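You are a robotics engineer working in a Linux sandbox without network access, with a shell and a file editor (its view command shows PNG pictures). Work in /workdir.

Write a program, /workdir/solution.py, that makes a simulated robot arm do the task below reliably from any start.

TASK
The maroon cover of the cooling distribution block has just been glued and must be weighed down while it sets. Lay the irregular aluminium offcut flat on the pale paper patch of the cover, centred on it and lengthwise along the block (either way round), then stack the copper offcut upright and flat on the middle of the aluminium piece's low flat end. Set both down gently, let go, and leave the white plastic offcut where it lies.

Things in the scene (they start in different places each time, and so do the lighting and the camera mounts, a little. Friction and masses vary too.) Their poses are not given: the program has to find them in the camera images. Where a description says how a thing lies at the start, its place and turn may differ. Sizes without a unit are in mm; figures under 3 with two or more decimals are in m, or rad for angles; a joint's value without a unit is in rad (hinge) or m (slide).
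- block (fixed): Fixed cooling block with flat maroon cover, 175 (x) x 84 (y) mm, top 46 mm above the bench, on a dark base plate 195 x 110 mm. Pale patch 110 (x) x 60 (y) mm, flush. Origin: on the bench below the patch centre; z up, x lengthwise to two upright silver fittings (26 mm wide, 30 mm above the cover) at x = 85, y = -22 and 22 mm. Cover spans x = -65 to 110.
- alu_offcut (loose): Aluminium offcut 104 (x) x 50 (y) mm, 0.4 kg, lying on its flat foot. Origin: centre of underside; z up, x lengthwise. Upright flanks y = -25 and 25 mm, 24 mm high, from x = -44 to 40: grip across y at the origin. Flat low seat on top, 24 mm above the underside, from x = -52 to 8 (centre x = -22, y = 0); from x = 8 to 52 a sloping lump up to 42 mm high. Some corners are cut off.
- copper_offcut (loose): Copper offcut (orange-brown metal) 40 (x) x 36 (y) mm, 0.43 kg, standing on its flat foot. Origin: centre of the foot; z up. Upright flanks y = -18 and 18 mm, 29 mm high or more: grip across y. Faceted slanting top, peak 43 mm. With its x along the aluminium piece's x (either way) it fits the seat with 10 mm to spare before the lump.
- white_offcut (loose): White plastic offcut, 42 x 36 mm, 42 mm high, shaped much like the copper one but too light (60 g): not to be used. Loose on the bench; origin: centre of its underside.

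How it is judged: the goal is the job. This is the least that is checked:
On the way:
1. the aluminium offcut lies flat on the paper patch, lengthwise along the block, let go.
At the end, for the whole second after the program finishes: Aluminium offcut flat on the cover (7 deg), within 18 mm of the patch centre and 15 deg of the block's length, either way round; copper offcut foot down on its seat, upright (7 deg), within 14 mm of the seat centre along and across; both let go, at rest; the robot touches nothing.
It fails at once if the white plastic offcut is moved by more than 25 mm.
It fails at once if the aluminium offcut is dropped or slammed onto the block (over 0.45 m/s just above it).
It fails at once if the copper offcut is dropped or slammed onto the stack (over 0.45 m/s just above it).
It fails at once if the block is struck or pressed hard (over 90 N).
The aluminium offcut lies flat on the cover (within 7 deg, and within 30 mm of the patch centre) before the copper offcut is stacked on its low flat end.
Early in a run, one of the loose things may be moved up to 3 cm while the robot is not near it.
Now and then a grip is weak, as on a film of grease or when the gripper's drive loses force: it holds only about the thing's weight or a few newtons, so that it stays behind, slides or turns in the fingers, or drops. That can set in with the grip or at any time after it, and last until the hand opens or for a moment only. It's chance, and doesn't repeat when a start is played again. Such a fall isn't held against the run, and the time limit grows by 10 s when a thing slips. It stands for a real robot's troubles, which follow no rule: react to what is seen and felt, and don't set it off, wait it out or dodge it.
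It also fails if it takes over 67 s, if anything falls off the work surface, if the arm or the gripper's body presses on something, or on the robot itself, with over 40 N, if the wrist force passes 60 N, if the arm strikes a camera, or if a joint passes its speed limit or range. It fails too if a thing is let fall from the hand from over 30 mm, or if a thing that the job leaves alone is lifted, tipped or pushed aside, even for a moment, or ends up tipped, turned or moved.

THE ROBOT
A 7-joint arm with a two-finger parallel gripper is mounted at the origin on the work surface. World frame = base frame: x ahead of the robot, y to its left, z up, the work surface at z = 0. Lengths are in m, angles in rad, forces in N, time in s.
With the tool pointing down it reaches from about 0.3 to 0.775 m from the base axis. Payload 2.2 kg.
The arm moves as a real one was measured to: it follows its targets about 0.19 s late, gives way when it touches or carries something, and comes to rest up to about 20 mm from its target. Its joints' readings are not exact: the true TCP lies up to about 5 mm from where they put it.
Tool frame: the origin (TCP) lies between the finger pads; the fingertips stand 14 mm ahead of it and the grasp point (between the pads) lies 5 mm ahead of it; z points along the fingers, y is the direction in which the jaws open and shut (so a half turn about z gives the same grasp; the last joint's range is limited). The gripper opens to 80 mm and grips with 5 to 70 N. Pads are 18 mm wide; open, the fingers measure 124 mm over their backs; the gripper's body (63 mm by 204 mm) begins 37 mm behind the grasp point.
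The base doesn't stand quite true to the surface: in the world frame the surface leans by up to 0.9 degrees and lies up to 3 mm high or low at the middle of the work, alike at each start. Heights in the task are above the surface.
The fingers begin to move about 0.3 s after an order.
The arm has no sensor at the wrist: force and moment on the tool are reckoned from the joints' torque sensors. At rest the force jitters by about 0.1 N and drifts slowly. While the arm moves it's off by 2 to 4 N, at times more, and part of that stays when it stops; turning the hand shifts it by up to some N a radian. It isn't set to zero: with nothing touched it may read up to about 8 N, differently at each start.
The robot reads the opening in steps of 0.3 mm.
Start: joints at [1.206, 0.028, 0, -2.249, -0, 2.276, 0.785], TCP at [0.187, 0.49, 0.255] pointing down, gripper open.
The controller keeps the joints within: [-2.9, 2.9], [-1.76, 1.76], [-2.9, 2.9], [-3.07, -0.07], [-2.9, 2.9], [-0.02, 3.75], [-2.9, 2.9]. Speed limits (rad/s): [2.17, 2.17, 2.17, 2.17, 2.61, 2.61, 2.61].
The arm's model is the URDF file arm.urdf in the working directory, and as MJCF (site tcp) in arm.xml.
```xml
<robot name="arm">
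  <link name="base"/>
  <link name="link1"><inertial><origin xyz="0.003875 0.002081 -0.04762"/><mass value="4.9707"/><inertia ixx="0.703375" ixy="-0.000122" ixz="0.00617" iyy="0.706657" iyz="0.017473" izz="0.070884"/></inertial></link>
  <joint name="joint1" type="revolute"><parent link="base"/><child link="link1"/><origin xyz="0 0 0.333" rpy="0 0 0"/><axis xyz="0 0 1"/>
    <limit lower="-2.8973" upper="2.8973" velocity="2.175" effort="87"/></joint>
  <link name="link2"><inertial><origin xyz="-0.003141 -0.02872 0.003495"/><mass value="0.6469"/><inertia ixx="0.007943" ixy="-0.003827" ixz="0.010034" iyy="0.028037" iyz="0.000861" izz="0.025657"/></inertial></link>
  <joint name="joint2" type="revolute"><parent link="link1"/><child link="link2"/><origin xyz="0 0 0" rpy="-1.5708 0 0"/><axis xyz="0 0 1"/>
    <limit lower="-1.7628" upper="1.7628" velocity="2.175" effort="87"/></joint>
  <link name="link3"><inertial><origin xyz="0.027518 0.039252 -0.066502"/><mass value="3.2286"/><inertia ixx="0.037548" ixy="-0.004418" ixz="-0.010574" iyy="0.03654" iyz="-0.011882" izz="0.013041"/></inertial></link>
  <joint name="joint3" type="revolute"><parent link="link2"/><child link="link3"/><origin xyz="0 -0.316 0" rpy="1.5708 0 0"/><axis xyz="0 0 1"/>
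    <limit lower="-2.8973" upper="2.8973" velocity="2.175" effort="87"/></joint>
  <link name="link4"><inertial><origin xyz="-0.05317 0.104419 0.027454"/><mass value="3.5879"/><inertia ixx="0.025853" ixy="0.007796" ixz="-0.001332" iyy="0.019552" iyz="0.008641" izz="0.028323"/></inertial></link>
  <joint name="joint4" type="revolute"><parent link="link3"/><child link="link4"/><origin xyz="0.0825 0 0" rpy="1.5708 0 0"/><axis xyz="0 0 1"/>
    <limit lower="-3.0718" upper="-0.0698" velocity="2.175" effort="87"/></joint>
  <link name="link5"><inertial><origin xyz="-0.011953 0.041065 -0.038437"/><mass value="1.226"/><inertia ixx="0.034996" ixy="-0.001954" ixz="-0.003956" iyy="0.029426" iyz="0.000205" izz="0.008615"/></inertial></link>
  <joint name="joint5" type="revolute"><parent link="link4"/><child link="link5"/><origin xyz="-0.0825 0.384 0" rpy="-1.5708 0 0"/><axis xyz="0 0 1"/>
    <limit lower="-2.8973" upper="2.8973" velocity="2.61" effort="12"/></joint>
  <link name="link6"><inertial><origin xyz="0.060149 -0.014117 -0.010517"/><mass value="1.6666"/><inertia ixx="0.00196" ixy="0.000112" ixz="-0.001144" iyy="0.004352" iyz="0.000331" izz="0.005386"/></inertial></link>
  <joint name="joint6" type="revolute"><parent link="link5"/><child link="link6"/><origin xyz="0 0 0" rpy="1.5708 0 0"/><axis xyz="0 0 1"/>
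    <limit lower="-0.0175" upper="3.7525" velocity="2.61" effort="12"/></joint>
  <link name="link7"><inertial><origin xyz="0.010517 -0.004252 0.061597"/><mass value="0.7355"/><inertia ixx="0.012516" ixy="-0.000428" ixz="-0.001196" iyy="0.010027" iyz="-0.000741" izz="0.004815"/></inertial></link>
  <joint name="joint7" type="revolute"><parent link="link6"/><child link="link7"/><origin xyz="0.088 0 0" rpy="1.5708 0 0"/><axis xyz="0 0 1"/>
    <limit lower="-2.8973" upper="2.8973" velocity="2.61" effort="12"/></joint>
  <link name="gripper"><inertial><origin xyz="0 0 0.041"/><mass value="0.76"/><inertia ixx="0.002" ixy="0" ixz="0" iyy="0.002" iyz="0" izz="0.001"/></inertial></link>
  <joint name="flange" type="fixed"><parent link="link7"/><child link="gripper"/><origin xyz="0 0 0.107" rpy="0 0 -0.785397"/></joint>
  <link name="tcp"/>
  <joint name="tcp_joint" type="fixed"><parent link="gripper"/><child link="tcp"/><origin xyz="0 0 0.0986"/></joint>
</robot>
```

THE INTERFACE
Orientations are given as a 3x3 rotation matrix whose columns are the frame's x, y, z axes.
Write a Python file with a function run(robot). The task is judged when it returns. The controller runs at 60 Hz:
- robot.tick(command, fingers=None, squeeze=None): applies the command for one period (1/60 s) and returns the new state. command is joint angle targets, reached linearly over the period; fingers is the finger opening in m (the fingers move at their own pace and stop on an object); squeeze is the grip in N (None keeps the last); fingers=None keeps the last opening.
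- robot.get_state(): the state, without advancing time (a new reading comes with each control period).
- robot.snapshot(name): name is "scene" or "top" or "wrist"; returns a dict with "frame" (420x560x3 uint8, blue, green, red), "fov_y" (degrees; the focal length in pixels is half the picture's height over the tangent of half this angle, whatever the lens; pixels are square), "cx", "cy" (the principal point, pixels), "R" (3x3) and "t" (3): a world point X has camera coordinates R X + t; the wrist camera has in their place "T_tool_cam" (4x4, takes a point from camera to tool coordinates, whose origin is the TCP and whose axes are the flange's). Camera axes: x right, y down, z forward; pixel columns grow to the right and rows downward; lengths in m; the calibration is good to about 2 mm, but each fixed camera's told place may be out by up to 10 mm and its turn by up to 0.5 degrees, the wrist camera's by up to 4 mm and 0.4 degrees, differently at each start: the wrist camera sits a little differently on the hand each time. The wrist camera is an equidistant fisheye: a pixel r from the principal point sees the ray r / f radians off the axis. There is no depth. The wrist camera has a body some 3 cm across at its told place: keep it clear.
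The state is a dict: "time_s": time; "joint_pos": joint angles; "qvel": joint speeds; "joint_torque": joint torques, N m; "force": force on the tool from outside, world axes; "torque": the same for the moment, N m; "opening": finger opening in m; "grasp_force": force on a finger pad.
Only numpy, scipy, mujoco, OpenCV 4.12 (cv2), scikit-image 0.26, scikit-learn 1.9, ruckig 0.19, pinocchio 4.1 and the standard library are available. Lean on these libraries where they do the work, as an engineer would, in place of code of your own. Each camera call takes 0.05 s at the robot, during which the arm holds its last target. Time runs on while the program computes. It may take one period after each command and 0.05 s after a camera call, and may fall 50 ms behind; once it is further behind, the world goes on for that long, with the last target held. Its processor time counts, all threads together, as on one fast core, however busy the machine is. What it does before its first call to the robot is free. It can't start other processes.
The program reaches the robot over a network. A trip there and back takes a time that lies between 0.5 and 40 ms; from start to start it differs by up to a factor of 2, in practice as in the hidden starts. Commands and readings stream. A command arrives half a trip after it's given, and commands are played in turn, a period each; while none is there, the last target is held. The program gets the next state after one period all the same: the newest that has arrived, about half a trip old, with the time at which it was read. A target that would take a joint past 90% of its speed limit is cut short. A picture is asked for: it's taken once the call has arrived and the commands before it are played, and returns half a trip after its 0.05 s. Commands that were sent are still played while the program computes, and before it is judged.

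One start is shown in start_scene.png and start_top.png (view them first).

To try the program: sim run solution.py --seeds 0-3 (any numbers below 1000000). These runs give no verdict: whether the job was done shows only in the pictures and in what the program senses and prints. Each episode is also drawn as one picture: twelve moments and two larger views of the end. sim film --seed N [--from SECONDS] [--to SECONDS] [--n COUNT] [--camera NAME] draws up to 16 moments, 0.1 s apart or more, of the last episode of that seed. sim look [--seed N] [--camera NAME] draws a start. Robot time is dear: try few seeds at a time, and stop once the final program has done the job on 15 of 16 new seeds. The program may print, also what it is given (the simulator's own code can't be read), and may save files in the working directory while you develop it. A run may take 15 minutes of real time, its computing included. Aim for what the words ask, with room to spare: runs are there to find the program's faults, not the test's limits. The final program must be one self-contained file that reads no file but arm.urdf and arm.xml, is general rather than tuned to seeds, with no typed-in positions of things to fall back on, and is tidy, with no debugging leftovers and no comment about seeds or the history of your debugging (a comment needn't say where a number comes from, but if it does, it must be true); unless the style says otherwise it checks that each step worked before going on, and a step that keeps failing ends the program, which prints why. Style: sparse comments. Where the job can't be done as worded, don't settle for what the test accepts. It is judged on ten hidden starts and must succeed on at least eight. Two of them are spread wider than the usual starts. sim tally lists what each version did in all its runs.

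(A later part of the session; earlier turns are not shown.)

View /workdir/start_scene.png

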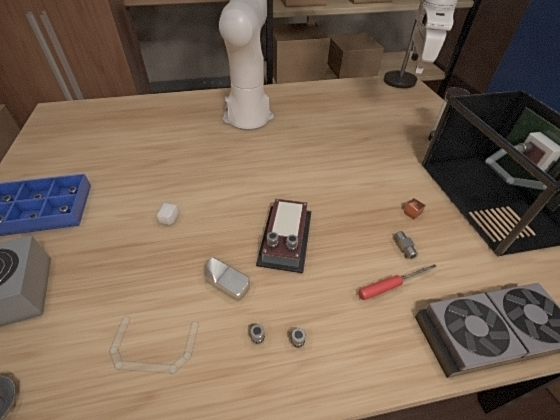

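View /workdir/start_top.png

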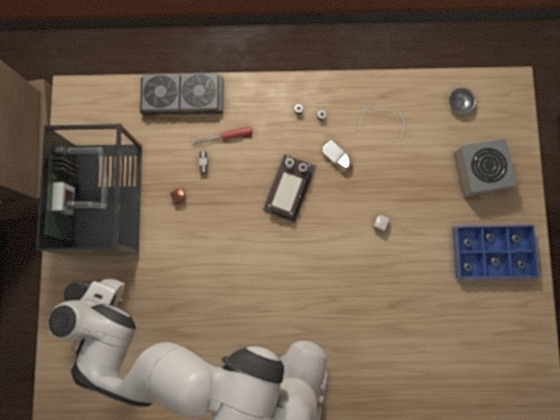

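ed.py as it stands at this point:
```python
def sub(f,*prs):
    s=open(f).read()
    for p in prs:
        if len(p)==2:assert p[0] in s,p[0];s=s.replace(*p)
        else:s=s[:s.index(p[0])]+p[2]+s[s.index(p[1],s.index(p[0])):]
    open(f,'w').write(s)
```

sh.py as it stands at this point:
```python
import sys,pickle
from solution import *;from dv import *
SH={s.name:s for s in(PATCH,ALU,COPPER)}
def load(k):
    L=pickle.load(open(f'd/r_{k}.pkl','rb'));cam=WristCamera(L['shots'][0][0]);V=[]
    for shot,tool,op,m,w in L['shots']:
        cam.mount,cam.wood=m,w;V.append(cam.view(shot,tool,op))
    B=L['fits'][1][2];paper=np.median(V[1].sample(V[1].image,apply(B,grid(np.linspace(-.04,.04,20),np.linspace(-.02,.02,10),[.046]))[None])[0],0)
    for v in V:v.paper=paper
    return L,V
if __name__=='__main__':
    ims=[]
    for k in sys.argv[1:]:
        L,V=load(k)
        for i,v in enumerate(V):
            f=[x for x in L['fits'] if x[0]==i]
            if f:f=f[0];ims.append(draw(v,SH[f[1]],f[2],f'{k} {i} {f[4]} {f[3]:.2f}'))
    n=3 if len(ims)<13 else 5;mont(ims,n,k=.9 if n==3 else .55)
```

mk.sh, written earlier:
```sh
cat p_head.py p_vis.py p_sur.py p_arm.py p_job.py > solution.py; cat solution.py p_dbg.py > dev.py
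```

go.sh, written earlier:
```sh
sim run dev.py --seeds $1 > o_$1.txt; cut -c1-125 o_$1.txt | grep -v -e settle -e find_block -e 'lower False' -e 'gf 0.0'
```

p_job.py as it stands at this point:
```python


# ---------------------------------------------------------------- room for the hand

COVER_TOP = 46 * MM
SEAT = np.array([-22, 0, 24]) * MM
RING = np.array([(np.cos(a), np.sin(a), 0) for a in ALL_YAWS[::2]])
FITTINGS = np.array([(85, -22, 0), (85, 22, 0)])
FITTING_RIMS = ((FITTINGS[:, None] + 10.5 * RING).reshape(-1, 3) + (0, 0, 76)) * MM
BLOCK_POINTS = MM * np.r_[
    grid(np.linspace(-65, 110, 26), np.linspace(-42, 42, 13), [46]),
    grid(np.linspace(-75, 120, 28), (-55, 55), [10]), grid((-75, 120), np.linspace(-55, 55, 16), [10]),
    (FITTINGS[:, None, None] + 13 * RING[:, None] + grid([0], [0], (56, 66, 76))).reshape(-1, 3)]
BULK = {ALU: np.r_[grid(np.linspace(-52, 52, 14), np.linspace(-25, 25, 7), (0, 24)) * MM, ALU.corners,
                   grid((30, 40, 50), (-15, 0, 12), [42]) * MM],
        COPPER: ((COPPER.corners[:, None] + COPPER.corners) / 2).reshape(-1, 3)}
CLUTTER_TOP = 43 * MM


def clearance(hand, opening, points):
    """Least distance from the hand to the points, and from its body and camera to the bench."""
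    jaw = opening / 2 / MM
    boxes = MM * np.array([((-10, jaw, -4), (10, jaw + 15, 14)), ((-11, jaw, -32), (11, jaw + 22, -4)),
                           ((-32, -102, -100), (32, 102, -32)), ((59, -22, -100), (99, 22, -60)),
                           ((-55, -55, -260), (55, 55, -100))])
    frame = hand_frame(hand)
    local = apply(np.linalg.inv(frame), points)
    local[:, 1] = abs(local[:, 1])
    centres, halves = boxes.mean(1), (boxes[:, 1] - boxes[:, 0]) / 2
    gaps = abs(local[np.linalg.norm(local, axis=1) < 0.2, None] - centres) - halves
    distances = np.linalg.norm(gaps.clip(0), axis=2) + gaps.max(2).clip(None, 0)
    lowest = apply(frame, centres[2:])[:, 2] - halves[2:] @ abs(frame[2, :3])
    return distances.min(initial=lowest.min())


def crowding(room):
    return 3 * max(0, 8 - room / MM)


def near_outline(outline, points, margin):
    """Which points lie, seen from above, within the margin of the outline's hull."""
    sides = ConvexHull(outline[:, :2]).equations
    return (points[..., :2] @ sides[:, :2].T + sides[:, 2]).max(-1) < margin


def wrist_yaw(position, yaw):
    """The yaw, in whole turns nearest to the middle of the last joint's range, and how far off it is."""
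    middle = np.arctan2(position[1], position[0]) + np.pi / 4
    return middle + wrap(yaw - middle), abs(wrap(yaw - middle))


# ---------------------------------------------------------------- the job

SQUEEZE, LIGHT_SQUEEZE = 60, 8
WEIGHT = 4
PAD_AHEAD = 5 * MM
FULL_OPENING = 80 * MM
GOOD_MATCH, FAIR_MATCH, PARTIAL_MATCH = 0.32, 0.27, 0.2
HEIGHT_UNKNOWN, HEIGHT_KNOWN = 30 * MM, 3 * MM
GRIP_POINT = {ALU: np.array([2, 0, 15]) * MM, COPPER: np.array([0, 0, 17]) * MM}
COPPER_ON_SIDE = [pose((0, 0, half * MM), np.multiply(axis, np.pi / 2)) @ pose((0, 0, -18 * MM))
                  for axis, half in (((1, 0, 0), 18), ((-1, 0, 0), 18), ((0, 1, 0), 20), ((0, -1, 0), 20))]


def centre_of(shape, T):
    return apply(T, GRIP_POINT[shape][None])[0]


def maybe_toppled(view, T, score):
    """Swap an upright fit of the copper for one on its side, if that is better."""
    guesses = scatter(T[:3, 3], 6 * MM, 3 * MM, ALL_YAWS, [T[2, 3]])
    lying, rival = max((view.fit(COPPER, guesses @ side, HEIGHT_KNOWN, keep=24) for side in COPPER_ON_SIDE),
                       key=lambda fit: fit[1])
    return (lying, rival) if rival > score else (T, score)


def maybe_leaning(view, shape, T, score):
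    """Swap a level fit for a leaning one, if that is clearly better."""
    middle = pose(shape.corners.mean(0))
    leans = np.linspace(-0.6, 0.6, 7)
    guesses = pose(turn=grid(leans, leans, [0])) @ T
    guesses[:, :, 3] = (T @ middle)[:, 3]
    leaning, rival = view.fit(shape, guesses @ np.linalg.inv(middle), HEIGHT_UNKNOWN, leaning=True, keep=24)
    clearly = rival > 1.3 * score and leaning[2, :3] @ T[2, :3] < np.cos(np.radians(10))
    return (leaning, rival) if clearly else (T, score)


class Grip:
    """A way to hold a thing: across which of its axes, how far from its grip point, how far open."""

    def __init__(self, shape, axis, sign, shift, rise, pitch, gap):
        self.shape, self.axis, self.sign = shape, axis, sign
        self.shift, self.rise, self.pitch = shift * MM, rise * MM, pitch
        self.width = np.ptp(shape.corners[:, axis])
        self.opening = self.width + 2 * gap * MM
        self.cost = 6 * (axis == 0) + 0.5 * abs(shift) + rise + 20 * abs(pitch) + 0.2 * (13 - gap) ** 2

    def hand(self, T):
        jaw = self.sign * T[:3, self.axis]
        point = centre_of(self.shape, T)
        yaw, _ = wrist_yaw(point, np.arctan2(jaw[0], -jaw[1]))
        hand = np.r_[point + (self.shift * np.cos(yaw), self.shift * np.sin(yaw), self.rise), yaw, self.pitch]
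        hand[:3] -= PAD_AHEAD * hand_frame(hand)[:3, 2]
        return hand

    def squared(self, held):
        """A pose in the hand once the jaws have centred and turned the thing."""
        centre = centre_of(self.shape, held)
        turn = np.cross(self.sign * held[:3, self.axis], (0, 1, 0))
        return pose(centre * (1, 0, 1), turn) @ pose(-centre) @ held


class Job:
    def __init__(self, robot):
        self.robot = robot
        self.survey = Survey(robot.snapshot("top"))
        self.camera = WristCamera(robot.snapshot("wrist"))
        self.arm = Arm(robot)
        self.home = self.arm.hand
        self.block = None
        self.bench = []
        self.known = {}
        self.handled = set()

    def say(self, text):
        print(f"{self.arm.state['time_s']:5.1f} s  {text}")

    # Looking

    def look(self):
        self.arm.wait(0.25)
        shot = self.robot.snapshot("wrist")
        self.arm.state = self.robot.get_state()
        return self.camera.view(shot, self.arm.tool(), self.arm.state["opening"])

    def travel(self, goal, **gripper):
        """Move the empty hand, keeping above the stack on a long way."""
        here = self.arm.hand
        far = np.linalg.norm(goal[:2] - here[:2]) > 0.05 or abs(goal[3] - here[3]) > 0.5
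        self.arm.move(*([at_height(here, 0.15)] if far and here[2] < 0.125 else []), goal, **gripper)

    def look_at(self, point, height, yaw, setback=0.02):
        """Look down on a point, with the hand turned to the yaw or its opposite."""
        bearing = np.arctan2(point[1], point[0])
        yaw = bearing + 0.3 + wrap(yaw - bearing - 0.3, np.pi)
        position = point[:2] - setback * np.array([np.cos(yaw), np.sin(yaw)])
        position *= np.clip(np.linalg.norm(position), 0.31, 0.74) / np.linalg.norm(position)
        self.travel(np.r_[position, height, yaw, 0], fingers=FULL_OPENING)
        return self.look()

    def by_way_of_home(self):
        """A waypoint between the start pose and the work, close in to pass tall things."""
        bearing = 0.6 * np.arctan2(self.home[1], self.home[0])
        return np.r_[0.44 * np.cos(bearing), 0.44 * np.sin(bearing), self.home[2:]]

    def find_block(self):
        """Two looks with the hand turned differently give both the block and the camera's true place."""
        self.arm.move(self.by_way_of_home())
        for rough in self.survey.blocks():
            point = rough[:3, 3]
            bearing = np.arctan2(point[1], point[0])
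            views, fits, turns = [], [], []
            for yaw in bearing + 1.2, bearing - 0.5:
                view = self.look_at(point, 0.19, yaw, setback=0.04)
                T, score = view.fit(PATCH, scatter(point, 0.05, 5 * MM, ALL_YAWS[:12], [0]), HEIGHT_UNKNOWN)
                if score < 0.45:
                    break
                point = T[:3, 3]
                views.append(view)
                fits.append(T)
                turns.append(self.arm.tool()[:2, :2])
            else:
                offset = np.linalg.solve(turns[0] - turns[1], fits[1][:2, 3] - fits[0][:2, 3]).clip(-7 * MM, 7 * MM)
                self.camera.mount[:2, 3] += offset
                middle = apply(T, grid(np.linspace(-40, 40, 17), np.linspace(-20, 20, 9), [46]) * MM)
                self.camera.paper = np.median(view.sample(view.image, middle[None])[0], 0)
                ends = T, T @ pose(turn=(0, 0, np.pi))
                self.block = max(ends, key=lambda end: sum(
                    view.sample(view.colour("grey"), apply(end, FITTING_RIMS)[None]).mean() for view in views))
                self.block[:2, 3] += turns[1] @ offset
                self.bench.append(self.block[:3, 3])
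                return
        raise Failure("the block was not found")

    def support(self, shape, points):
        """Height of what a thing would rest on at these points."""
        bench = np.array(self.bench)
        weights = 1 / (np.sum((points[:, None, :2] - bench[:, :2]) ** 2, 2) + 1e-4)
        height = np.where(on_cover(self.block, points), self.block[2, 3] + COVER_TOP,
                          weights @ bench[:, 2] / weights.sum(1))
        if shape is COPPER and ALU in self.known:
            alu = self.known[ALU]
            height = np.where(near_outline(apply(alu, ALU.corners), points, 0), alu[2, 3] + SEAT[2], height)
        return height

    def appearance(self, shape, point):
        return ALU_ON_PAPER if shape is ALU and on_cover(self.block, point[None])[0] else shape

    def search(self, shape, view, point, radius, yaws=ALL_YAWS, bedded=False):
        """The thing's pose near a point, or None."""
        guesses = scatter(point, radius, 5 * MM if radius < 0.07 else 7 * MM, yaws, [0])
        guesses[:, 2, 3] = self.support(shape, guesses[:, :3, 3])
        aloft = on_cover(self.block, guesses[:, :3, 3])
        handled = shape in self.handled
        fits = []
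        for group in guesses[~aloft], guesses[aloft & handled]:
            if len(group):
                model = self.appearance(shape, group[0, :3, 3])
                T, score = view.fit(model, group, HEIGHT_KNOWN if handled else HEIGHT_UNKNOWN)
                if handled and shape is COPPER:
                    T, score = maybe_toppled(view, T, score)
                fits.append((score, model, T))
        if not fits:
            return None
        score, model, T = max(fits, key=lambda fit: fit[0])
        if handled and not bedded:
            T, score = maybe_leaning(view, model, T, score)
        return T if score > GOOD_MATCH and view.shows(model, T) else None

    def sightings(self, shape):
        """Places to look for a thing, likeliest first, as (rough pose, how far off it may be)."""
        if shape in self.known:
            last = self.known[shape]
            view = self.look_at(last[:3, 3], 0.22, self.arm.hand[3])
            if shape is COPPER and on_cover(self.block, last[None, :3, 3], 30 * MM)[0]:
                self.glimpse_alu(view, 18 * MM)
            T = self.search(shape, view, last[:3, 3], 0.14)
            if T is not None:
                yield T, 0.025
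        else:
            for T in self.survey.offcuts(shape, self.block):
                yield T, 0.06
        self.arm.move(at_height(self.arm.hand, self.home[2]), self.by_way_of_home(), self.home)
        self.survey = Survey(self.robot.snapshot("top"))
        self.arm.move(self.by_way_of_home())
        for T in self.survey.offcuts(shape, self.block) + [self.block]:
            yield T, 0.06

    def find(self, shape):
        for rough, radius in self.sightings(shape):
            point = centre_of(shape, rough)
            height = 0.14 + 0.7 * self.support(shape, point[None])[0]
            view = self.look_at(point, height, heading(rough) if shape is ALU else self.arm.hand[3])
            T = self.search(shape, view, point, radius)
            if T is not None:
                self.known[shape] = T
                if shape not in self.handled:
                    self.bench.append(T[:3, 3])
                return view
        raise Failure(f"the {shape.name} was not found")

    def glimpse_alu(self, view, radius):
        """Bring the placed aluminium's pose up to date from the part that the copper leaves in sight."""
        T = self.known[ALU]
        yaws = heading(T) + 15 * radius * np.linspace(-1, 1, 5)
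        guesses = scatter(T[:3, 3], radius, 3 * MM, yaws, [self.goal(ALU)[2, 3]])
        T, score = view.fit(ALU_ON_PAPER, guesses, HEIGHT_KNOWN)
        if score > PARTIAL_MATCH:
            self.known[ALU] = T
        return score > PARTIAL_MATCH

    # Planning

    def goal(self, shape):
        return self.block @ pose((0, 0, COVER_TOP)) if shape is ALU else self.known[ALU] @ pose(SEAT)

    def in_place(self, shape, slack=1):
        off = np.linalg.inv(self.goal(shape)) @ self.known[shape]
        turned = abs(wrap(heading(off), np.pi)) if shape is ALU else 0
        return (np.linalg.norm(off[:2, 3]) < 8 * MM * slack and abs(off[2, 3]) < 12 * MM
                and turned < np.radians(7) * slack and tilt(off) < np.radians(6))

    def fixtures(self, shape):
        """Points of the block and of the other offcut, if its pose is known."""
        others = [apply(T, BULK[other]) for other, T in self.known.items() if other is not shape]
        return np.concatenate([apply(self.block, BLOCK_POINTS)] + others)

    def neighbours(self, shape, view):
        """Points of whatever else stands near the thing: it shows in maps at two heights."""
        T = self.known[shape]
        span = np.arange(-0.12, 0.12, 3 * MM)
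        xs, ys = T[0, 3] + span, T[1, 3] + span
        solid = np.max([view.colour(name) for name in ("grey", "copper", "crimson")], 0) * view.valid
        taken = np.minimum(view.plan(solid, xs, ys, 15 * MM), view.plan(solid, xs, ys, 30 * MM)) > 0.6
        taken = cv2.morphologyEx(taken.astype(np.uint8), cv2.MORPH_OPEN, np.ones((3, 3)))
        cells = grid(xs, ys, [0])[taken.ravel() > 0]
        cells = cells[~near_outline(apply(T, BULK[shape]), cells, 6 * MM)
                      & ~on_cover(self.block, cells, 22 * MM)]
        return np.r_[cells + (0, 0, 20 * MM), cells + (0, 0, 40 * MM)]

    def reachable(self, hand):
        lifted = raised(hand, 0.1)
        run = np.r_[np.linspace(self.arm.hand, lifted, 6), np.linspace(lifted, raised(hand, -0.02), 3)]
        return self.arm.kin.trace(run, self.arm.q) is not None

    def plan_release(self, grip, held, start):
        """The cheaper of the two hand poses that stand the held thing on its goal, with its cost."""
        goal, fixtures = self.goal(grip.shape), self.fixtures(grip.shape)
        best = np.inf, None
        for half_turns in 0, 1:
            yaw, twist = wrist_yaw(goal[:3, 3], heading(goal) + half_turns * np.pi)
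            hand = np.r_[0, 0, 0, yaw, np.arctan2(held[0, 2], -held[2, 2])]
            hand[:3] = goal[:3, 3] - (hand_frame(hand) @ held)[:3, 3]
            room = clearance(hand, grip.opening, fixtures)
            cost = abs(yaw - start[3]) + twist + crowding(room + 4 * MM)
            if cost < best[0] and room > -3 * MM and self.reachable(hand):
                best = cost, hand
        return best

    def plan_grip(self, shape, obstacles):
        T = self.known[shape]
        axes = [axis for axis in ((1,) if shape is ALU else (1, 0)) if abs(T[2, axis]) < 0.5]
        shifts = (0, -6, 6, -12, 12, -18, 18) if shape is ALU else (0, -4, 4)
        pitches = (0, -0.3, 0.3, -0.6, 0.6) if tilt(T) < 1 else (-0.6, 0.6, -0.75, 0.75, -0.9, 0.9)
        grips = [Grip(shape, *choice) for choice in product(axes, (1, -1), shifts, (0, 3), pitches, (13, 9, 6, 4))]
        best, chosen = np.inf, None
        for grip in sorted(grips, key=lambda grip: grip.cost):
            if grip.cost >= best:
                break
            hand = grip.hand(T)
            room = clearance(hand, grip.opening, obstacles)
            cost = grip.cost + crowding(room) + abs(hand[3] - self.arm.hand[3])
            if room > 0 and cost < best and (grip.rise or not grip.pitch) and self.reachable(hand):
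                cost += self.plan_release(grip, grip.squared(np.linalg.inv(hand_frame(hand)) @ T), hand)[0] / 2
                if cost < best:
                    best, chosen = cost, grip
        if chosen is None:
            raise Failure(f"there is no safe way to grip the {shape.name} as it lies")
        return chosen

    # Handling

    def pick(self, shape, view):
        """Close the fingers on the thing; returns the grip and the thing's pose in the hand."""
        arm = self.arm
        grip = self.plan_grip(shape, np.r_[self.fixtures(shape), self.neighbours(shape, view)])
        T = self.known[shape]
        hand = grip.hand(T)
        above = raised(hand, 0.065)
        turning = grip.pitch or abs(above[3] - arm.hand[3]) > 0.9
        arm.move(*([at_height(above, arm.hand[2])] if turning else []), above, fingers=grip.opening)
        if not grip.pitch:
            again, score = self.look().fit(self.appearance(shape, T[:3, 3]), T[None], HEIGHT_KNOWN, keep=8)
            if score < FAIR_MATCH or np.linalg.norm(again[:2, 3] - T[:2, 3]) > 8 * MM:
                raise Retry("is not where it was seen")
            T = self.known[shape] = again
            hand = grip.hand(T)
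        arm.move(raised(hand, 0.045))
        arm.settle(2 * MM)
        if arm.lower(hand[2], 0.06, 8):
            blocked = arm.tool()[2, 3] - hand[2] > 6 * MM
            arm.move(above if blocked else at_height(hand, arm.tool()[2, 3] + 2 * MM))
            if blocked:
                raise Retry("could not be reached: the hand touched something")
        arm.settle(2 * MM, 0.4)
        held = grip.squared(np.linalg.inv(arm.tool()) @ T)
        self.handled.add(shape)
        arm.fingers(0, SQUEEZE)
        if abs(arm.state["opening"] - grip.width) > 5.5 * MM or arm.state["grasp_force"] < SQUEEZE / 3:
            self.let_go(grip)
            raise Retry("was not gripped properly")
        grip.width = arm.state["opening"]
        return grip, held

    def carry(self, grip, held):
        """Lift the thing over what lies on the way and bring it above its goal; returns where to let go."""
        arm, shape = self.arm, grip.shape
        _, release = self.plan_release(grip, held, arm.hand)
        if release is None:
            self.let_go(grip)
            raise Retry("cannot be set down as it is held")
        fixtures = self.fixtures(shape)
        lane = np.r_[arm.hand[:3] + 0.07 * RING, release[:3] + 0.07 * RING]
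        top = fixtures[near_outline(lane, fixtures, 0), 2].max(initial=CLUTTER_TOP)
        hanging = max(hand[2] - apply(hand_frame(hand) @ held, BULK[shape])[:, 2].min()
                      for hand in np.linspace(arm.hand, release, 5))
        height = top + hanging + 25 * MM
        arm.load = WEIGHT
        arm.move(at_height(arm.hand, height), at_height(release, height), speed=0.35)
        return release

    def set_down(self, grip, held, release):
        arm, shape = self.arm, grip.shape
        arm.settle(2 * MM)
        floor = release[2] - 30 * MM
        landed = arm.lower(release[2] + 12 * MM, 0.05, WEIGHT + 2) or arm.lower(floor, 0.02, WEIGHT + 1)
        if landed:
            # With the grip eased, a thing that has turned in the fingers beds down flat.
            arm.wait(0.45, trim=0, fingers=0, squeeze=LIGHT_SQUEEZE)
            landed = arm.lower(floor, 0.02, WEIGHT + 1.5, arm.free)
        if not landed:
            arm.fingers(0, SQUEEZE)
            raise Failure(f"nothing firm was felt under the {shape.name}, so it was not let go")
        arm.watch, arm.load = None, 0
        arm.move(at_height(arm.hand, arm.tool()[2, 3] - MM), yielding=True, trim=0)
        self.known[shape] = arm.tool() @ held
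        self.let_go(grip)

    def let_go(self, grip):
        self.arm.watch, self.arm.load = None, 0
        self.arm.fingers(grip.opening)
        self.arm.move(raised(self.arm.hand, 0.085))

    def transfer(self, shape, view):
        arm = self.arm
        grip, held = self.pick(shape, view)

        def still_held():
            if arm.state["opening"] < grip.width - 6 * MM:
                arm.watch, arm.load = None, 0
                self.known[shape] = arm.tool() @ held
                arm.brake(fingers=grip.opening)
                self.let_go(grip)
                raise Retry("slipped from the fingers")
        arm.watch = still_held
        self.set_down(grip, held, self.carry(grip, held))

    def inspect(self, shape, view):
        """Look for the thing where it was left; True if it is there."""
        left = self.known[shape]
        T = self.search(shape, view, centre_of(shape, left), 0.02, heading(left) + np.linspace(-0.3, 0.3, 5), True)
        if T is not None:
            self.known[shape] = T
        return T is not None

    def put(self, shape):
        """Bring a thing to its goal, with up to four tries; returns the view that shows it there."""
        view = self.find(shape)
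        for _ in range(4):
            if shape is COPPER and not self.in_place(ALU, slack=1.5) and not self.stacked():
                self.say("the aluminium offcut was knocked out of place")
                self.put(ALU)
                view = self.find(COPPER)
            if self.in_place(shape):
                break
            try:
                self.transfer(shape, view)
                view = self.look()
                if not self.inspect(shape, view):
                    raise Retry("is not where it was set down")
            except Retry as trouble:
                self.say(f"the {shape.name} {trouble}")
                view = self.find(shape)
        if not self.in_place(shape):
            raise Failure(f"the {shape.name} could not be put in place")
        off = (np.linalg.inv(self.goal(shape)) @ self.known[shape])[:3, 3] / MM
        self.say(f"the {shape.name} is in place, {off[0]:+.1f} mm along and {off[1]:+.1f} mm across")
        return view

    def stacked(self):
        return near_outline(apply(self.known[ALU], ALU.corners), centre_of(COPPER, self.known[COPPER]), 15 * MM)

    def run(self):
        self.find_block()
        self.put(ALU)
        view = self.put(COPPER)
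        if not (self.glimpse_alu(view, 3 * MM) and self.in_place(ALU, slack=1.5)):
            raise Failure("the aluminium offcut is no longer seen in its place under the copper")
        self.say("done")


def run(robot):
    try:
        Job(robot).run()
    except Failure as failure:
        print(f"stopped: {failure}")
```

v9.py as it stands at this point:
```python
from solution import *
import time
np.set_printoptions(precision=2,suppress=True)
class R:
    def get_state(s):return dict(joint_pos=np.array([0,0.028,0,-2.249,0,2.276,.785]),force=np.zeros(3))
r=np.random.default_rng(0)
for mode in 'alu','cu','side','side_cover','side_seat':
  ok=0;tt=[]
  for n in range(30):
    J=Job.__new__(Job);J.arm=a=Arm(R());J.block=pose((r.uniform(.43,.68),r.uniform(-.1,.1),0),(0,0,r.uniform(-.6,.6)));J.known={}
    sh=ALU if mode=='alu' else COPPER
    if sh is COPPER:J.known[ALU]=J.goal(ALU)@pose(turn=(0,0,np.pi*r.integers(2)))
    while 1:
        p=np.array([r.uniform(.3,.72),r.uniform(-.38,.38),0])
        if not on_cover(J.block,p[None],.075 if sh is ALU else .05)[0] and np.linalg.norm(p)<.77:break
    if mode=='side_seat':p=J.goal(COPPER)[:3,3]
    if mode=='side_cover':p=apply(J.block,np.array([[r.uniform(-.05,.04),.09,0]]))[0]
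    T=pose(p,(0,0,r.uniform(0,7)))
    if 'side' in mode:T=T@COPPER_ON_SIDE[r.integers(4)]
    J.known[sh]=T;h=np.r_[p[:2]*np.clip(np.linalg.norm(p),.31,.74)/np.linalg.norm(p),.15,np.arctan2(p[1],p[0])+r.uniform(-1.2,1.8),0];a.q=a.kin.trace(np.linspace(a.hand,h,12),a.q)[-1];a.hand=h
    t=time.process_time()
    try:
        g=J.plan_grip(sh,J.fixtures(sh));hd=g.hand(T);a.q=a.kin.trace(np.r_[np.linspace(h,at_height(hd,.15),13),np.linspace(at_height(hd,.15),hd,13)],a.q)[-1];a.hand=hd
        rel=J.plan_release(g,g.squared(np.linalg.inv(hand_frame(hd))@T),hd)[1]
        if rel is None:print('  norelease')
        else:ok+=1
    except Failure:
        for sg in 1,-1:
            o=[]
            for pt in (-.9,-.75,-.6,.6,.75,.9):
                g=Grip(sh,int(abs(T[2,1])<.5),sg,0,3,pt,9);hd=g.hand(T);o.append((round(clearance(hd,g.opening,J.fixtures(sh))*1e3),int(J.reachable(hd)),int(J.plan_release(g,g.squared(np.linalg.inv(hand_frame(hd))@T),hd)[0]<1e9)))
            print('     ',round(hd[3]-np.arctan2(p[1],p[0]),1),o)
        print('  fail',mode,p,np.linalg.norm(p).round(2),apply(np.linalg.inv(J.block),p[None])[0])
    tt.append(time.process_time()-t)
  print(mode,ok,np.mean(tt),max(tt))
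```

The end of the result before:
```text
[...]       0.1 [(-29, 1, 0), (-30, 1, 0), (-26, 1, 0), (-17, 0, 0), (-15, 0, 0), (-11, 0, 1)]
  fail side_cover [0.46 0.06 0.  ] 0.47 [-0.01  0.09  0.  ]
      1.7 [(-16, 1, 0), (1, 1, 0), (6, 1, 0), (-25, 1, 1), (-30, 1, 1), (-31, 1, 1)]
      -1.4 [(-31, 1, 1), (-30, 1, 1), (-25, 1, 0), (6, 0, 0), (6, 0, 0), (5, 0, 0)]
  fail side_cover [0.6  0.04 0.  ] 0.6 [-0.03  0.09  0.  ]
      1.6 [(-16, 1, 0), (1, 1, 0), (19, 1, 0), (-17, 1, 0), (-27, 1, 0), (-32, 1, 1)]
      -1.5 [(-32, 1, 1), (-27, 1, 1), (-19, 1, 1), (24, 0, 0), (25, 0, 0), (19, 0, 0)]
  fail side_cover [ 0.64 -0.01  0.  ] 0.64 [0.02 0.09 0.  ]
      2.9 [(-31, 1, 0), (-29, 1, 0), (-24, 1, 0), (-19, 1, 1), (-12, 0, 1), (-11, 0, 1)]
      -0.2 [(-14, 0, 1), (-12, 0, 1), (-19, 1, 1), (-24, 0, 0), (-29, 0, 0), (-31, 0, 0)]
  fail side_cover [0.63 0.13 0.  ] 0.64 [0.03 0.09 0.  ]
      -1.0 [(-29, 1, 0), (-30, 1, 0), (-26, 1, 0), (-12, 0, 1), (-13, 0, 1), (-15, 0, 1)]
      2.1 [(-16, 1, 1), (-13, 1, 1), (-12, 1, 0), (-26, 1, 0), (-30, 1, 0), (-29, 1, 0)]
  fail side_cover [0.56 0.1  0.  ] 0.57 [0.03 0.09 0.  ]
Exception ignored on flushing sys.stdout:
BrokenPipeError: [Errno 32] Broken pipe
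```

```bash
cd /workdir; python3 - <<'E'
from ed import sub
sub('p_job.py',("    def plan_release","    def plan_grip",'''    def plan_release(self, grip, held, start):
        """The cheapest hand pose that stands the held thing on its goal, with its cost.

        When a toppled thing is righted, the last of the turn may be left to the bedding down.
        """
        goal, fixtures = self.goal(grip.shape), self.fixtures(grip.shape)
        pitch = np.arctan2(held[0, 2], -held[2, 2])
        best = np.inf, None
        for lean, half_turns in product((0, 0.25, 0.5) if abs(pitch) > 0.5 else (0,), (0, 1)):
            yaw, twist = wrist_yaw(goal[:3, 3], heading(goal) + half_turns * np.pi)
            hand = np.r_[0, 0, 0, yaw, pitch - np.sign(pitch) * lean]
            hand[:3] = goal[:3, 3] - (hand_frame(hand) @ held)[:3, 3]
            room = clearance(hand, grip.opening, fixtures)
            cost = abs(yaw - start[3]) + twist + 40 * lean + crowding(room + 4 * MM)
            if cost < best[0] and room > TIGHTEST and self.reachable(hand):
                best = cost, hand
        return best

'''),("CLUTTER_TOP = 43 * MM\n","CLUTTER_TOP = 43 * MM\nTIGHTEST = -3 * MM  # The boxes below are on the large side.\n"),
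("        pitches = (0,","        grips =","        pitches = (0, -0.3, 0.3, -0.6, 0.6) + ((0.45, 0.75, 0.9) if tilt(T) > 1 else ())\n"),
("if room > 0 and","if room > TIGHTEST and"))
E
sh mk.sh; OMP_NUM_THREADS=1 python3 v9.py | grep -v '^   ' | grep -v 'fail side_'; sed -i "s/-e 'gf 0.0'/-e 'gf 0.0' -e 'gf 8.0' -e maybe_/" go.sh; sh go.sh 13-18
```

```text
alu 30 0.019142327833333337 0.12074975200000004
cu 30 0.01798967146666668 0.04158522499999995
  fail side [ 0.64 -0.22  0.  ] 0.68 [ 0.12 -0.11  0.  ]
  norelease
  norelease
side 27 0.5291750986000003 0.926166566
  norelease
  norelease
side_cover 8 0.366898119033333 0.941075307000002
  norelease
  norelease
  norelease
side_seat 27 0.585839387233334 1.5606539159999997
seed 13: ran (33.01 s, 0.87 s of it while the program computed)
  peaks (forces smoothed over 0.04 s; joint_speed as a share of its limit): {'wrist_N': 6.02, 'joint_speed': 0.69}
  printed:
       fit 2 search alu [ 416.  -329.1   -2.7] yaw 118.9 tilt 0.0  0.59
       grip 1 0.0 0.0 0 0.075 room 49.3 cpu 0.01 mount [ 79.6  -0.6 -79.5]
       fit 3 pick alu [ 415.4 -327.1   -3.1] yaw 118.6 tilt 0.0  0.53
     11.3 fingers None z 16.3 miss [-0.3  0.5  0.6  1.2  0.9 -1.6] open 49.6 gf 60.0 [2.7 9.9 3.3]
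     15.7 lower True z 66.2 miss [-0.4 -1.6 -7.9 -0.5  2.5 -2.2] open 49.6 gf 60.0 [ 0.2 11.1  2.7]
       fit 4 search alu [604.7  22.   46.3] yaw 168.2 tilt 0.0  0.53
     18.3 s  the aluminium offcut is in place, +0.5 mm along and +0.4 mm across
       fit 5 search cop [ 617.7 -354.1    0.9] yaw 27.0 tilt 0.0  0.78
       grip 1 0.0 0.0 0 0.062 room 54.9 cpu 0.01 mount [ 79.6  -0.6 -79.5]
       fit 6 pick cop [ 617.4 -352.8   -0.8] yaw 27.1 tilt 0.0  0.78
     24.0 fingers None z 20.2 miss [-0.7 -1.5  1.1 -2.   0.9 -5.7] open 35.7 gf 59.9 [-0.4 10.2  3.6]
     28.8 lower True z 93.5 miss [  0.3  -0.5 -10.6  -0.6   1.5   3.6] open 35.7 gf 59.8 [-0.8 10.   5.4]
       fit 7 search cop [624.5  16.8  67.4] yaw -12.2 tilt 0.0  0.77
       fit 7 <genexpr> cop [608.   18.2  83.3] yaw 78.6 tilt 90.0  0.53
       fit 7 <genexpr> cop [627.6  34.1  85.9] yaw 169.1 tilt 90.0  0.70
       fit 7 <genexpr> cop [611.3  19.9  85.6] yaw -12.1 tilt 90.0  0.52
       fit 7 <genexpr> cop [622.7   0.   87.5] yaw -102.1 tilt 90.0  0.59
     31.5 s  the copper offcut is in place, +1.5 mm along and +1.0 mm across
       fit 7 glimpse_alu alu [605.4  21.2  46.5] yaw 168.1 tilt 0.0  0.50
     31.5 s  done
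    log 71029
seed 14: ran (34.33 s, 1.04 s of it while the program computed)
  peaks (forces smoothed over 0.04 s; joint_speed as a share of its limit): {'wrist_N': 6.36, 'joint_speed': 0.69}
  printed:
       fit 2 search alu [570.3 341.6   4.6] yaw 107.9 tilt 0.0  0.47
       grip 1 0.0 0.0 0 0.075 room 39.2 cpu 0.01 mount [ 81.6   0.9 -79.5]
       fit 3 pick alu [569.6 342.1   3.9] yaw 107.9 tilt 0.0  0.44
     12.0 fingers None z 23.1 miss [ 0.  -0.7  0.7 -0.6  0.8 -3. ] open 49.6 gf 59.9 [1.6 1.7 0.2]
     17.4 lower True z 64.8 miss [-0.6  0.4 -3.2 -0.1  1.4  5.2] open 49.6 gf 59.8 [ 1.5  2.3 -0.8]
     18.1 lower True z 64.4 miss [-1.5  0.6 -5.6  0.3  3.3  5.2] open 50.2 gf 7.9 [0.4 2.  3.5]
       fit 4 search alu [490.4 -94.5  43.9] yaw 15.5 tilt 0.0  0.45
     20.1 s  the aluminium offcut is in place, +1.4 mm along and -1.5 mm across
       fit 5 search cop [ 646.8 -196.4   -1.1] yaw 42.5 tilt 0.0  0.94
       grip 1 0.0 0.0 0 0.062 room 8.5 cpu 0.01 mount [ 81.6   0.9 -79.5]
       fit 6 pick cop [ 646.2 -195.5   -1.4] yaw 42.7 tilt 0.0  0.81
     25.6 fingers None z 19.8 miss [-0.4 -0.3  0.8 -0.6  1.1 -2.7] open 35.7 gf 59.9 [1.  2.  0.4]
     30.1 lower True z 89.7 miss [-3.   0.2 -1.   0.1  0.4  0.1] open 35.7 gf 59.9 [1.1 1.9 0.3]
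     30.7 lower True z 89.6 miss [-3.6  0.4 -3.5  0.7  3.2  0.1] open 36.0 gf 7.9 [1.  2.2 3.2]
       fit 7 search cop [ 472.2 -102.9   65.4] yaw 15.8 tilt 0.0  0.68
       fit 7 <genexpr> cop [ 457.2 -104.4   84. ] yaw 105.4 tilt 90.0  0.40
       fit 7 <genexpr> cop [467.1 -85.9  83. ] yaw -165.0 tilt 90.0  0.63
       fit 7 <genexpr> cop [487.8 -99.2  85. ] yaw -164.6 tilt 90.0  0.47
       fit 7 <genexpr> cop [ 478.9 -119.2   86.3] yaw -74.7 tilt 90.0  0.50
     32.8 s  the copper offcut is in place, +2.2 mm along and -3.2 mm across
       fit 7 glimpse_alu alu [490.7 -95.6  45.9] yaw 16.5 tilt 0.0  0.39
     32.8 s  done
    log 99630
seed 15: ran (42.03 s, 1.44 s of it while the program computed)
  peaks (forces smoothed over 0.04 s; joint_speed as a share of its limit): {'wrist_N': 6.07, 'joint_speed': 0.69}
  printed:
       fit 2 search alu [428.5 178.4   1.7] yaw 132.1 tilt 0.0  0.61
       grip 1 0.0 0.0 0 0.075 room 53.7 cpu 0.01 mount [ 79.7   5.5 -79.5]
       fit 3 pick alu [427.4 178.4   2.3] yaw 132.0 tilt 0.0  0.62
     11.3 fingers None z 21.9 miss [-0.5 -0.1  0.4 -0.6  1.8  1. ] open 49.6 gf 59.9 [-1.5 -3.3  3.7]
     15.0 lower True z 72.6 miss [-0.1  1.5 -9.1 -0.7 -1.  -3.5] open 49.6 gf 60.0 [-0.1 -3.4  2.8]
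       fit 4 search alu [669.1  90.9  48.5] yaw 159.0 tilt 0.0  0.55
     17.7 s  the aluminium offcut is in place, +1.7 mm along and -2.8 mm across
       fit 5 search cop [ 530.3 -240.2    3. ] yaw -31.6 tilt 0.0  0.66
       grip 1 0.0 0.0 0 0.062 room 56.5 cpu 0.02 mount [ 79.7   5.5 -79.5]
       fit 6 pick cop [ 529.6 -239.6   -0.4] yaw -31.2 tilt 0.0  0.84
     23.5 fingers None z 20.7 miss [-0.4  0.2  0.9 -0.7  1.8  2.3] open 35.7 gf 60.0 [-0.6 -3.2  3.5]
     25.9 s  the copper offcut slipped from the fingers
       fit 7 search cop [ 533.2 -239.3    2.6] yaw -29.4 tilt 0.0  0.76
       fit 7 <genexpr> cop [ 542.7 -224.4   20.7] yaw -29.4 tilt 90.0  0.50
       fit 7 <genexpr> cop [ 541.8 -223.9   21.6] yaw 150.3 tilt 90.0  0.54
       fit 7 <genexpr> cop [ 526.5 -255.8   22.8] yaw 60.3 tilt 90.0  0.54
       fit 7 <genexpr> cop [ 550.1 -249.2   22.4] yaw -29.7 tilt 90.0  0.65
       fit 8 search cop [ 533.1 -237.9    1.1] yaw -29.2 tilt 0.0  0.85
       fit 8 <genexpr> cop [ 542.5 -222.8   16.2] yaw -28.4 tilt 90.0  0.46
       fit 8 <genexpr> cop [ 541.6 -222.6   19.1] yaw 150.4 tilt 90.0  0.64
       fit 8 <genexpr> cop [ 527.  -254.6   21.1] yaw 60.6 tilt 90.0  0.60
       fit 8 <genexpr> cop [ 549.8 -247.5   18.8] yaw -28.6 tilt 90.0  0.63
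       grip 1 0.0 0.0 0 0.062 room 55.1 cpu 0.02 mount [ 79.7   5.5 -79.5]
       fit 9 pick cop [ 532.7 -236.9   -0.7] yaw -29.2 tilt 0.0  0.84
     32.3 fingers None z 20.4 miss [-0.7 -0.3  0.9  0.8  1.2  1.5] open 35.7 gf 60.0 [-0.6 -2.3  3.6]
     37.7 lower True z 94.2 miss [-0.5 -0.3 -9.8  2.3  2.   0.5] open 35.7 gf 60.0 [-1.  -2.7  4.1]
       fit 10 search cop [688.1  82.9  69.2] yaw -21.1 tilt 0.0  0.80
       fit 10 <genexpr> cop [673.4  90.8  84.8] yaw 68.3 tilt 90.0  0.55
       fit 10 <genexpr> cop [693.5  99.3  87.3] yaw 160.5 tilt 90.0  0.69
       fit 10 <genexpr> cop [705.1  77.2  91.5] yaw 158.5 tilt 90.0  0.55
       fit 10 <genexpr> cop [683.7  65.9  89.7] yaw -111.2 tilt 90.0  0.65
     40.4 s  the copper offcut is in place, +1.4 mm along and +0.6 mm across
       fit 10 glimpse_alu alu [668.8  91.4  48. ] yaw 160.2 tilt 0.0  0.50
     40.4 s  done
    log 8448
seed 16: ran (34.15 s, 1.07 s of it while the program computed)
  peaks (forces smoothed over 0.04 s; joint_speed as a share of its limit): {'wrist_N': 6.02, 'joint_speed': 0.69}
  printed:
       fit 2 search alu [ 613.6 -355.    -1.9] yaw 87.1 tilt 0.0  0.64
       grip 1 0.0 0.0 0 0.075 room 50.1 cpu 0.01 mount [ 82.    2.1 -79.5]
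       fit 3 pick alu [ 613.5 -353.5   -1.5] yaw 87.0 tilt 0.0  0.57
     11.7 fingers None z 17.5 miss [-0.5 -0.1  1.  -0.7  1.5  1.5] open 49.6 gf 60.0 [0.7 5.6 3.1]
     15.9 lower True z 66.3 miss [  0.1  -1.  -11.3   1.2   2.4  -7.2] open 49.6 gf 60.0 [-2.5  1.8  3.5]
       fit 4 search alu [651.6 -37.9  46.4] yaw 175.4 tilt 0.0  0.47
     18.6 s  the aluminium offcut is in place, -0.2 mm along and +0.3 mm across
       fit 5 search cop [479.1 261.   -4. ] yaw -161.5 tilt 0.0  0.77
       grip 1 0.0 0.0 0 0.062 room 50.0 cpu 0.01 mount [ 82.    2.1 -79.5]
       fit 6 pick cop [480.6 259.5   2.7] yaw -162.5 tilt 0.0  0.67
     24.3 fingers None z 24.1 miss [-0.5 -0.1  0.6 -0.2  1.5 -1.3] open 35.7 gf 60.0 [0.  0.4 3.8]
     29.7 lower True z 92.2 miss [-0.1  0.1 -9.3 -2.9  0.6 -0.5] open 35.7 gf 60.0 [-1.9  1.9  3.8]
       fit 7 search cop [672.3 -41.   68.8] yaw 175.3 tilt 0.0  0.85
       fit 7 <genexpr> cop [671.3 -58.8  85.4] yaw 176.4 tilt 90.0  0.58
       fit 7 <genexpr> cop [670.7 -58.7  85.4] yaw -4.7 tilt 90.0  0.58
       fit 7 <genexpr> cop [675.4 -58.1  92.4] yaw 85.4 tilt 90.0  0.52
       fit 7 <genexpr> cop [676.  -23.9  89.4] yaw 85.8 tilt 90.0  0.61
     32.5 s  the copper offcut is in place, +1.1 mm along and +1.4 mm across
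       fit 7 glimpse_alu alu [651.3 -40.4  45.9] yaw 172.5 tilt 0.0  0.46
     32.5 s  done
    log 38858
seed 17: ran (33.27 s, 0.98 s of it while the program computed)
  peaks (forces smoothed over 0.04 s; joint_speed as a share of its limit): {'wrist_N': 6.71, 'joint_speed': 0.69}
  printed:
       fit 2 search alu [564.9 311.4   4. ] yaw 4.4 tilt 0.0  0.60
       grip 1 0.0 0.0 0 0.075 room 56.0 cpu 0.02 mount [ 77.5   1.9 -79.5]
       fit 3 pick alu [563.4 311.8   3. ] yaw 5.2 tilt 0.0  0.52
     11.3 fingers None z 22.3 miss [-0.1 -0.3  0.7  0.5  1.1 -0.9] open 49.6 gf 59.9 [ 5.5 -0.2 -0.1]
     15.5 lower True z 65.1 miss [ 0.1  0.2 -9.  -2.  -0.2  0.8] open 49.6 gf 59.9 [ 5.   0.8 -0.1]
       fit 4 search alu [601.7 -28.8  46.5] yaw -5.2 tilt 0.0  0.52
     18.1 s  the aluminium offcut is in place, +0.9 mm along and -1.4 mm across
       fit 5 search cop [546.  144.5  -0.1] yaw -76.9 tilt 0.0  0.64
       grip 1 0.0 0.0 0 0.062 room 42.0 cpu 0.01 mount [ 77.5   1.9 -79.5]
       fit 6 pick cop [545.3 144.7   1.1] yaw -76.8 tilt 0.0  0.92
     24.6 fingers None z 22.4 miss [-0.4 -0.   0.7 -0.4  1.   3.6] open 35.7 gf 59.8 [ 5.4 -2.6  0.8]
     29.0 lower True z 91.2 miss [-0.6  0.6 -9.6  0.4  2.2 -4.6] open 35.7 gf 59.8 [ 4.8  0.7 -0.3]
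       fit 7 search cop [579.5 -28.7  68. ] yaw -5.2 tilt 0.0  0.84
       fit 7 <genexpr> cop [583.4 -11.   83.4] yaw -4.2 tilt 90.0  0.49
       fit 7 <genexpr> cop [579.6 -10.8  84.7] yaw 175.1 tilt 90.0  0.70
       fit 7 <genexpr> cop [597.7 -30.1  84.4] yaw 176.3 tilt 90.0  0.53
       fit 7 <genexpr> cop [579.4 -46.1  88.4] yaw -94.6 tilt 90.0  0.63
     31.7 s  the copper offcut is in place, -0.2 mm along and -1.9 mm across
       fit 7 glimpse_alu alu [602.1 -29.5  48.9] yaw -4.7 tilt 0.0  0.42
     31.7 s  done
    log 14052
seed 18: ran (33.52 s, 1.05 s of it while the program computed)
  peaks (forces smoothed over 0.04 s; joint_speed as a share of its limit): {'wrist_N': 6.44, 'joint_speed': 0.69}
  printed:
       fit 2 search alu [581.8 335.5   4. ] yaw -123.4 tilt 0.0  0.70
       grip 1 0.0 0.0 0 0.075 room 29.0 cpu 0.01 mount [ 82.3   0.8 -79.5]
       fit 3 pick alu [580.6 335.4   4. ] yaw -123.2 tilt 0.0  0.64
     11.4 fingers None z 22.8 miss [ 0.2 -1.3  1.2  0.9  2.2 -1.7] open 49.6 gf 59.9 [-2.5 -2.3  1.5]
     16.1 lower True z 64.9 miss [-2.  -0.6 -1.6 -2.2 -0.6  7.8] open 49.6 gf 59.9 [-4.2 -3.  13.5]
       fit 4 search alu [500.1 -19.9  46.6] yaw 160.0 tilt 0.0  0.57
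     18.8 s  the aluminium offcut is in place, +4.1 mm along and -0.2 mm across
       fit 5 search cop [413.4 147.2   0.1] yaw -164.2 tilt 0.0  0.94
       grip 1 0.0 0.0 0 0.062 room 11.7 cpu 0.01 mount [ 82.3   0.8 -79.5]
       fit 6 pick cop [413.1 147.7   1.9] yaw -164.8 tilt 0.0  1.01
     24.4 fingers None z 23.1 miss [-0.8 -0.5  0.9  1.2  3.3 -3.2] open 35.7 gf 60.0 [-1.5 -3.5  1.2]
     29.1 lower True z 91.7 miss [ 0.4 -0.3 -9.  -2.1  1.5  3.5] open 35.7 gf 59.9 [-0.7 -3.1  1.1]
       fit 7 search cop [518.3 -27.6  69.3] yaw 159.7 tilt 0.0  0.91
       fit 7 <genexpr> cop [526.9 -12.5  90.2] yaw -19.9 tilt 90.0  0.61
       fit 7 <genexpr> cop [512.  -44.2  86.1] yaw -19.5 tilt 90.0  0.67
       fit 7 <genexpr> cop [502.4 -22.1  88.7] yaw -19.9 tilt 90.0  0.54
       fit 7 <genexpr> cop [526.3 -12.2  90.2] yaw 70.0 tilt 90.0  0.70
     31.8 s  the copper offcut is in place, +2.3 mm along and +1.0 mm across
       fit 7 glimpse_alu alu [500.5 -18.5  45.6] yaw 163.1 tilt 0.0  0.50
     31.8 s  done
    log 8901
seed 13 drawn, picture: /workdir/pics/film_19_13.png
seed 14 drawn, picture: /workdir/pics/film_19_14.png
seed 15 drawn, picture: /workdir/pics/film_19_15.png
seed 16 drawn, picture: /workdir/pics/film_19_16.png
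seed 17 drawn, picture: /workdir/pics/film_19_17.png
seed 18 drawn, picture: /workdir/pics/film_19_18.png
6 run
```

```bash
cd /workdir; python3 - <<'E'
from ed import sub
sub('p_job.py',("    def reachable","    def plan_release",'''    def reachable(self, *hands):
        """Whether the arm can go to these poses in turn, coming down on each from above."""
        stops = [self.arm.hand] + [raised(hand, lift) for hand in hands for lift in (0.1, -0.03, 0.1)]
        run = np.concatenate([np.linspace(a, b, 4)[1:] for a, b in zip(stops, stops[1:-1])])
        return self.arm.kin.trace(run, self.arm.q) is not None

'''),("room > TIGHTEST and self.reachable(hand):\n                best = cost, hand\n","""room > TIGHTEST and self.reachable(start, hand):
                best = cost, hand
        T, spot = self.known[grip.shape], self.first_seen[grip.shape]
        if best[1] is None and tilt(T) > 1:
            hand = np.r_[0, 0, 0, np.arctan2(spot[1], spot[0]) + np.pi / 2, start[4]]
            hand[:3] = spot + GRIP_POINT[grip.shape] - centre_of(grip.shape, hand_frame(hand) @ held)
            if clearance(hand, grip.opening, fixtures) > 0 and self.reachable(start, hand):
                best = 100, hand
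"""),
("may be left to the bedding down.\n","may be left to the bedding down.\n        One that cannot be righted from this grip goes back to the open spot it came from.\n"),
("        self.bench = []\n","        self.first_seen = {}\n"),("self.bench.append(self.block[:3, 3])","self.first_seen[PATCH] = self.block[:3, 3]"),
("np.array(self.bench)","np.array(list(self.first_seen.values()))"),
("                if shape not in self.handled:\n                    self.bench.append(T[:3, 3])\n","                self.first_seen.setdefault(shape, T[:3, 3])\n"),
("T[None], HEIGHT_KNOWN, keep=8","T[None], 2 * HEIGHT_KNOWN, keep=16"))
sub('v9.py',("J.known={}","J.known={};J.first_seen={ALU:np.array([.5,.25,0]),COPPER:np.array([.55,-.26,0])}"))
E
sh mk.sh; OMP_NUM_THREADS=1 python3 v9.py | grep -v '^   ' | grep -v 'fail side_'; python3 sh.py 99630 38858 8901
```

View /workdir/m.png

```text
alu 30 0.023252465766666668 0.11937335600000004
cu 30 0.021850356033333317 0.033961146
side 30 0.8627380948000002 1.8988664120000003
side_cover 14 0.3789376541000002 1.1744382230000028
side_seat 30 0.8645653869666664 2.275169937000001
```

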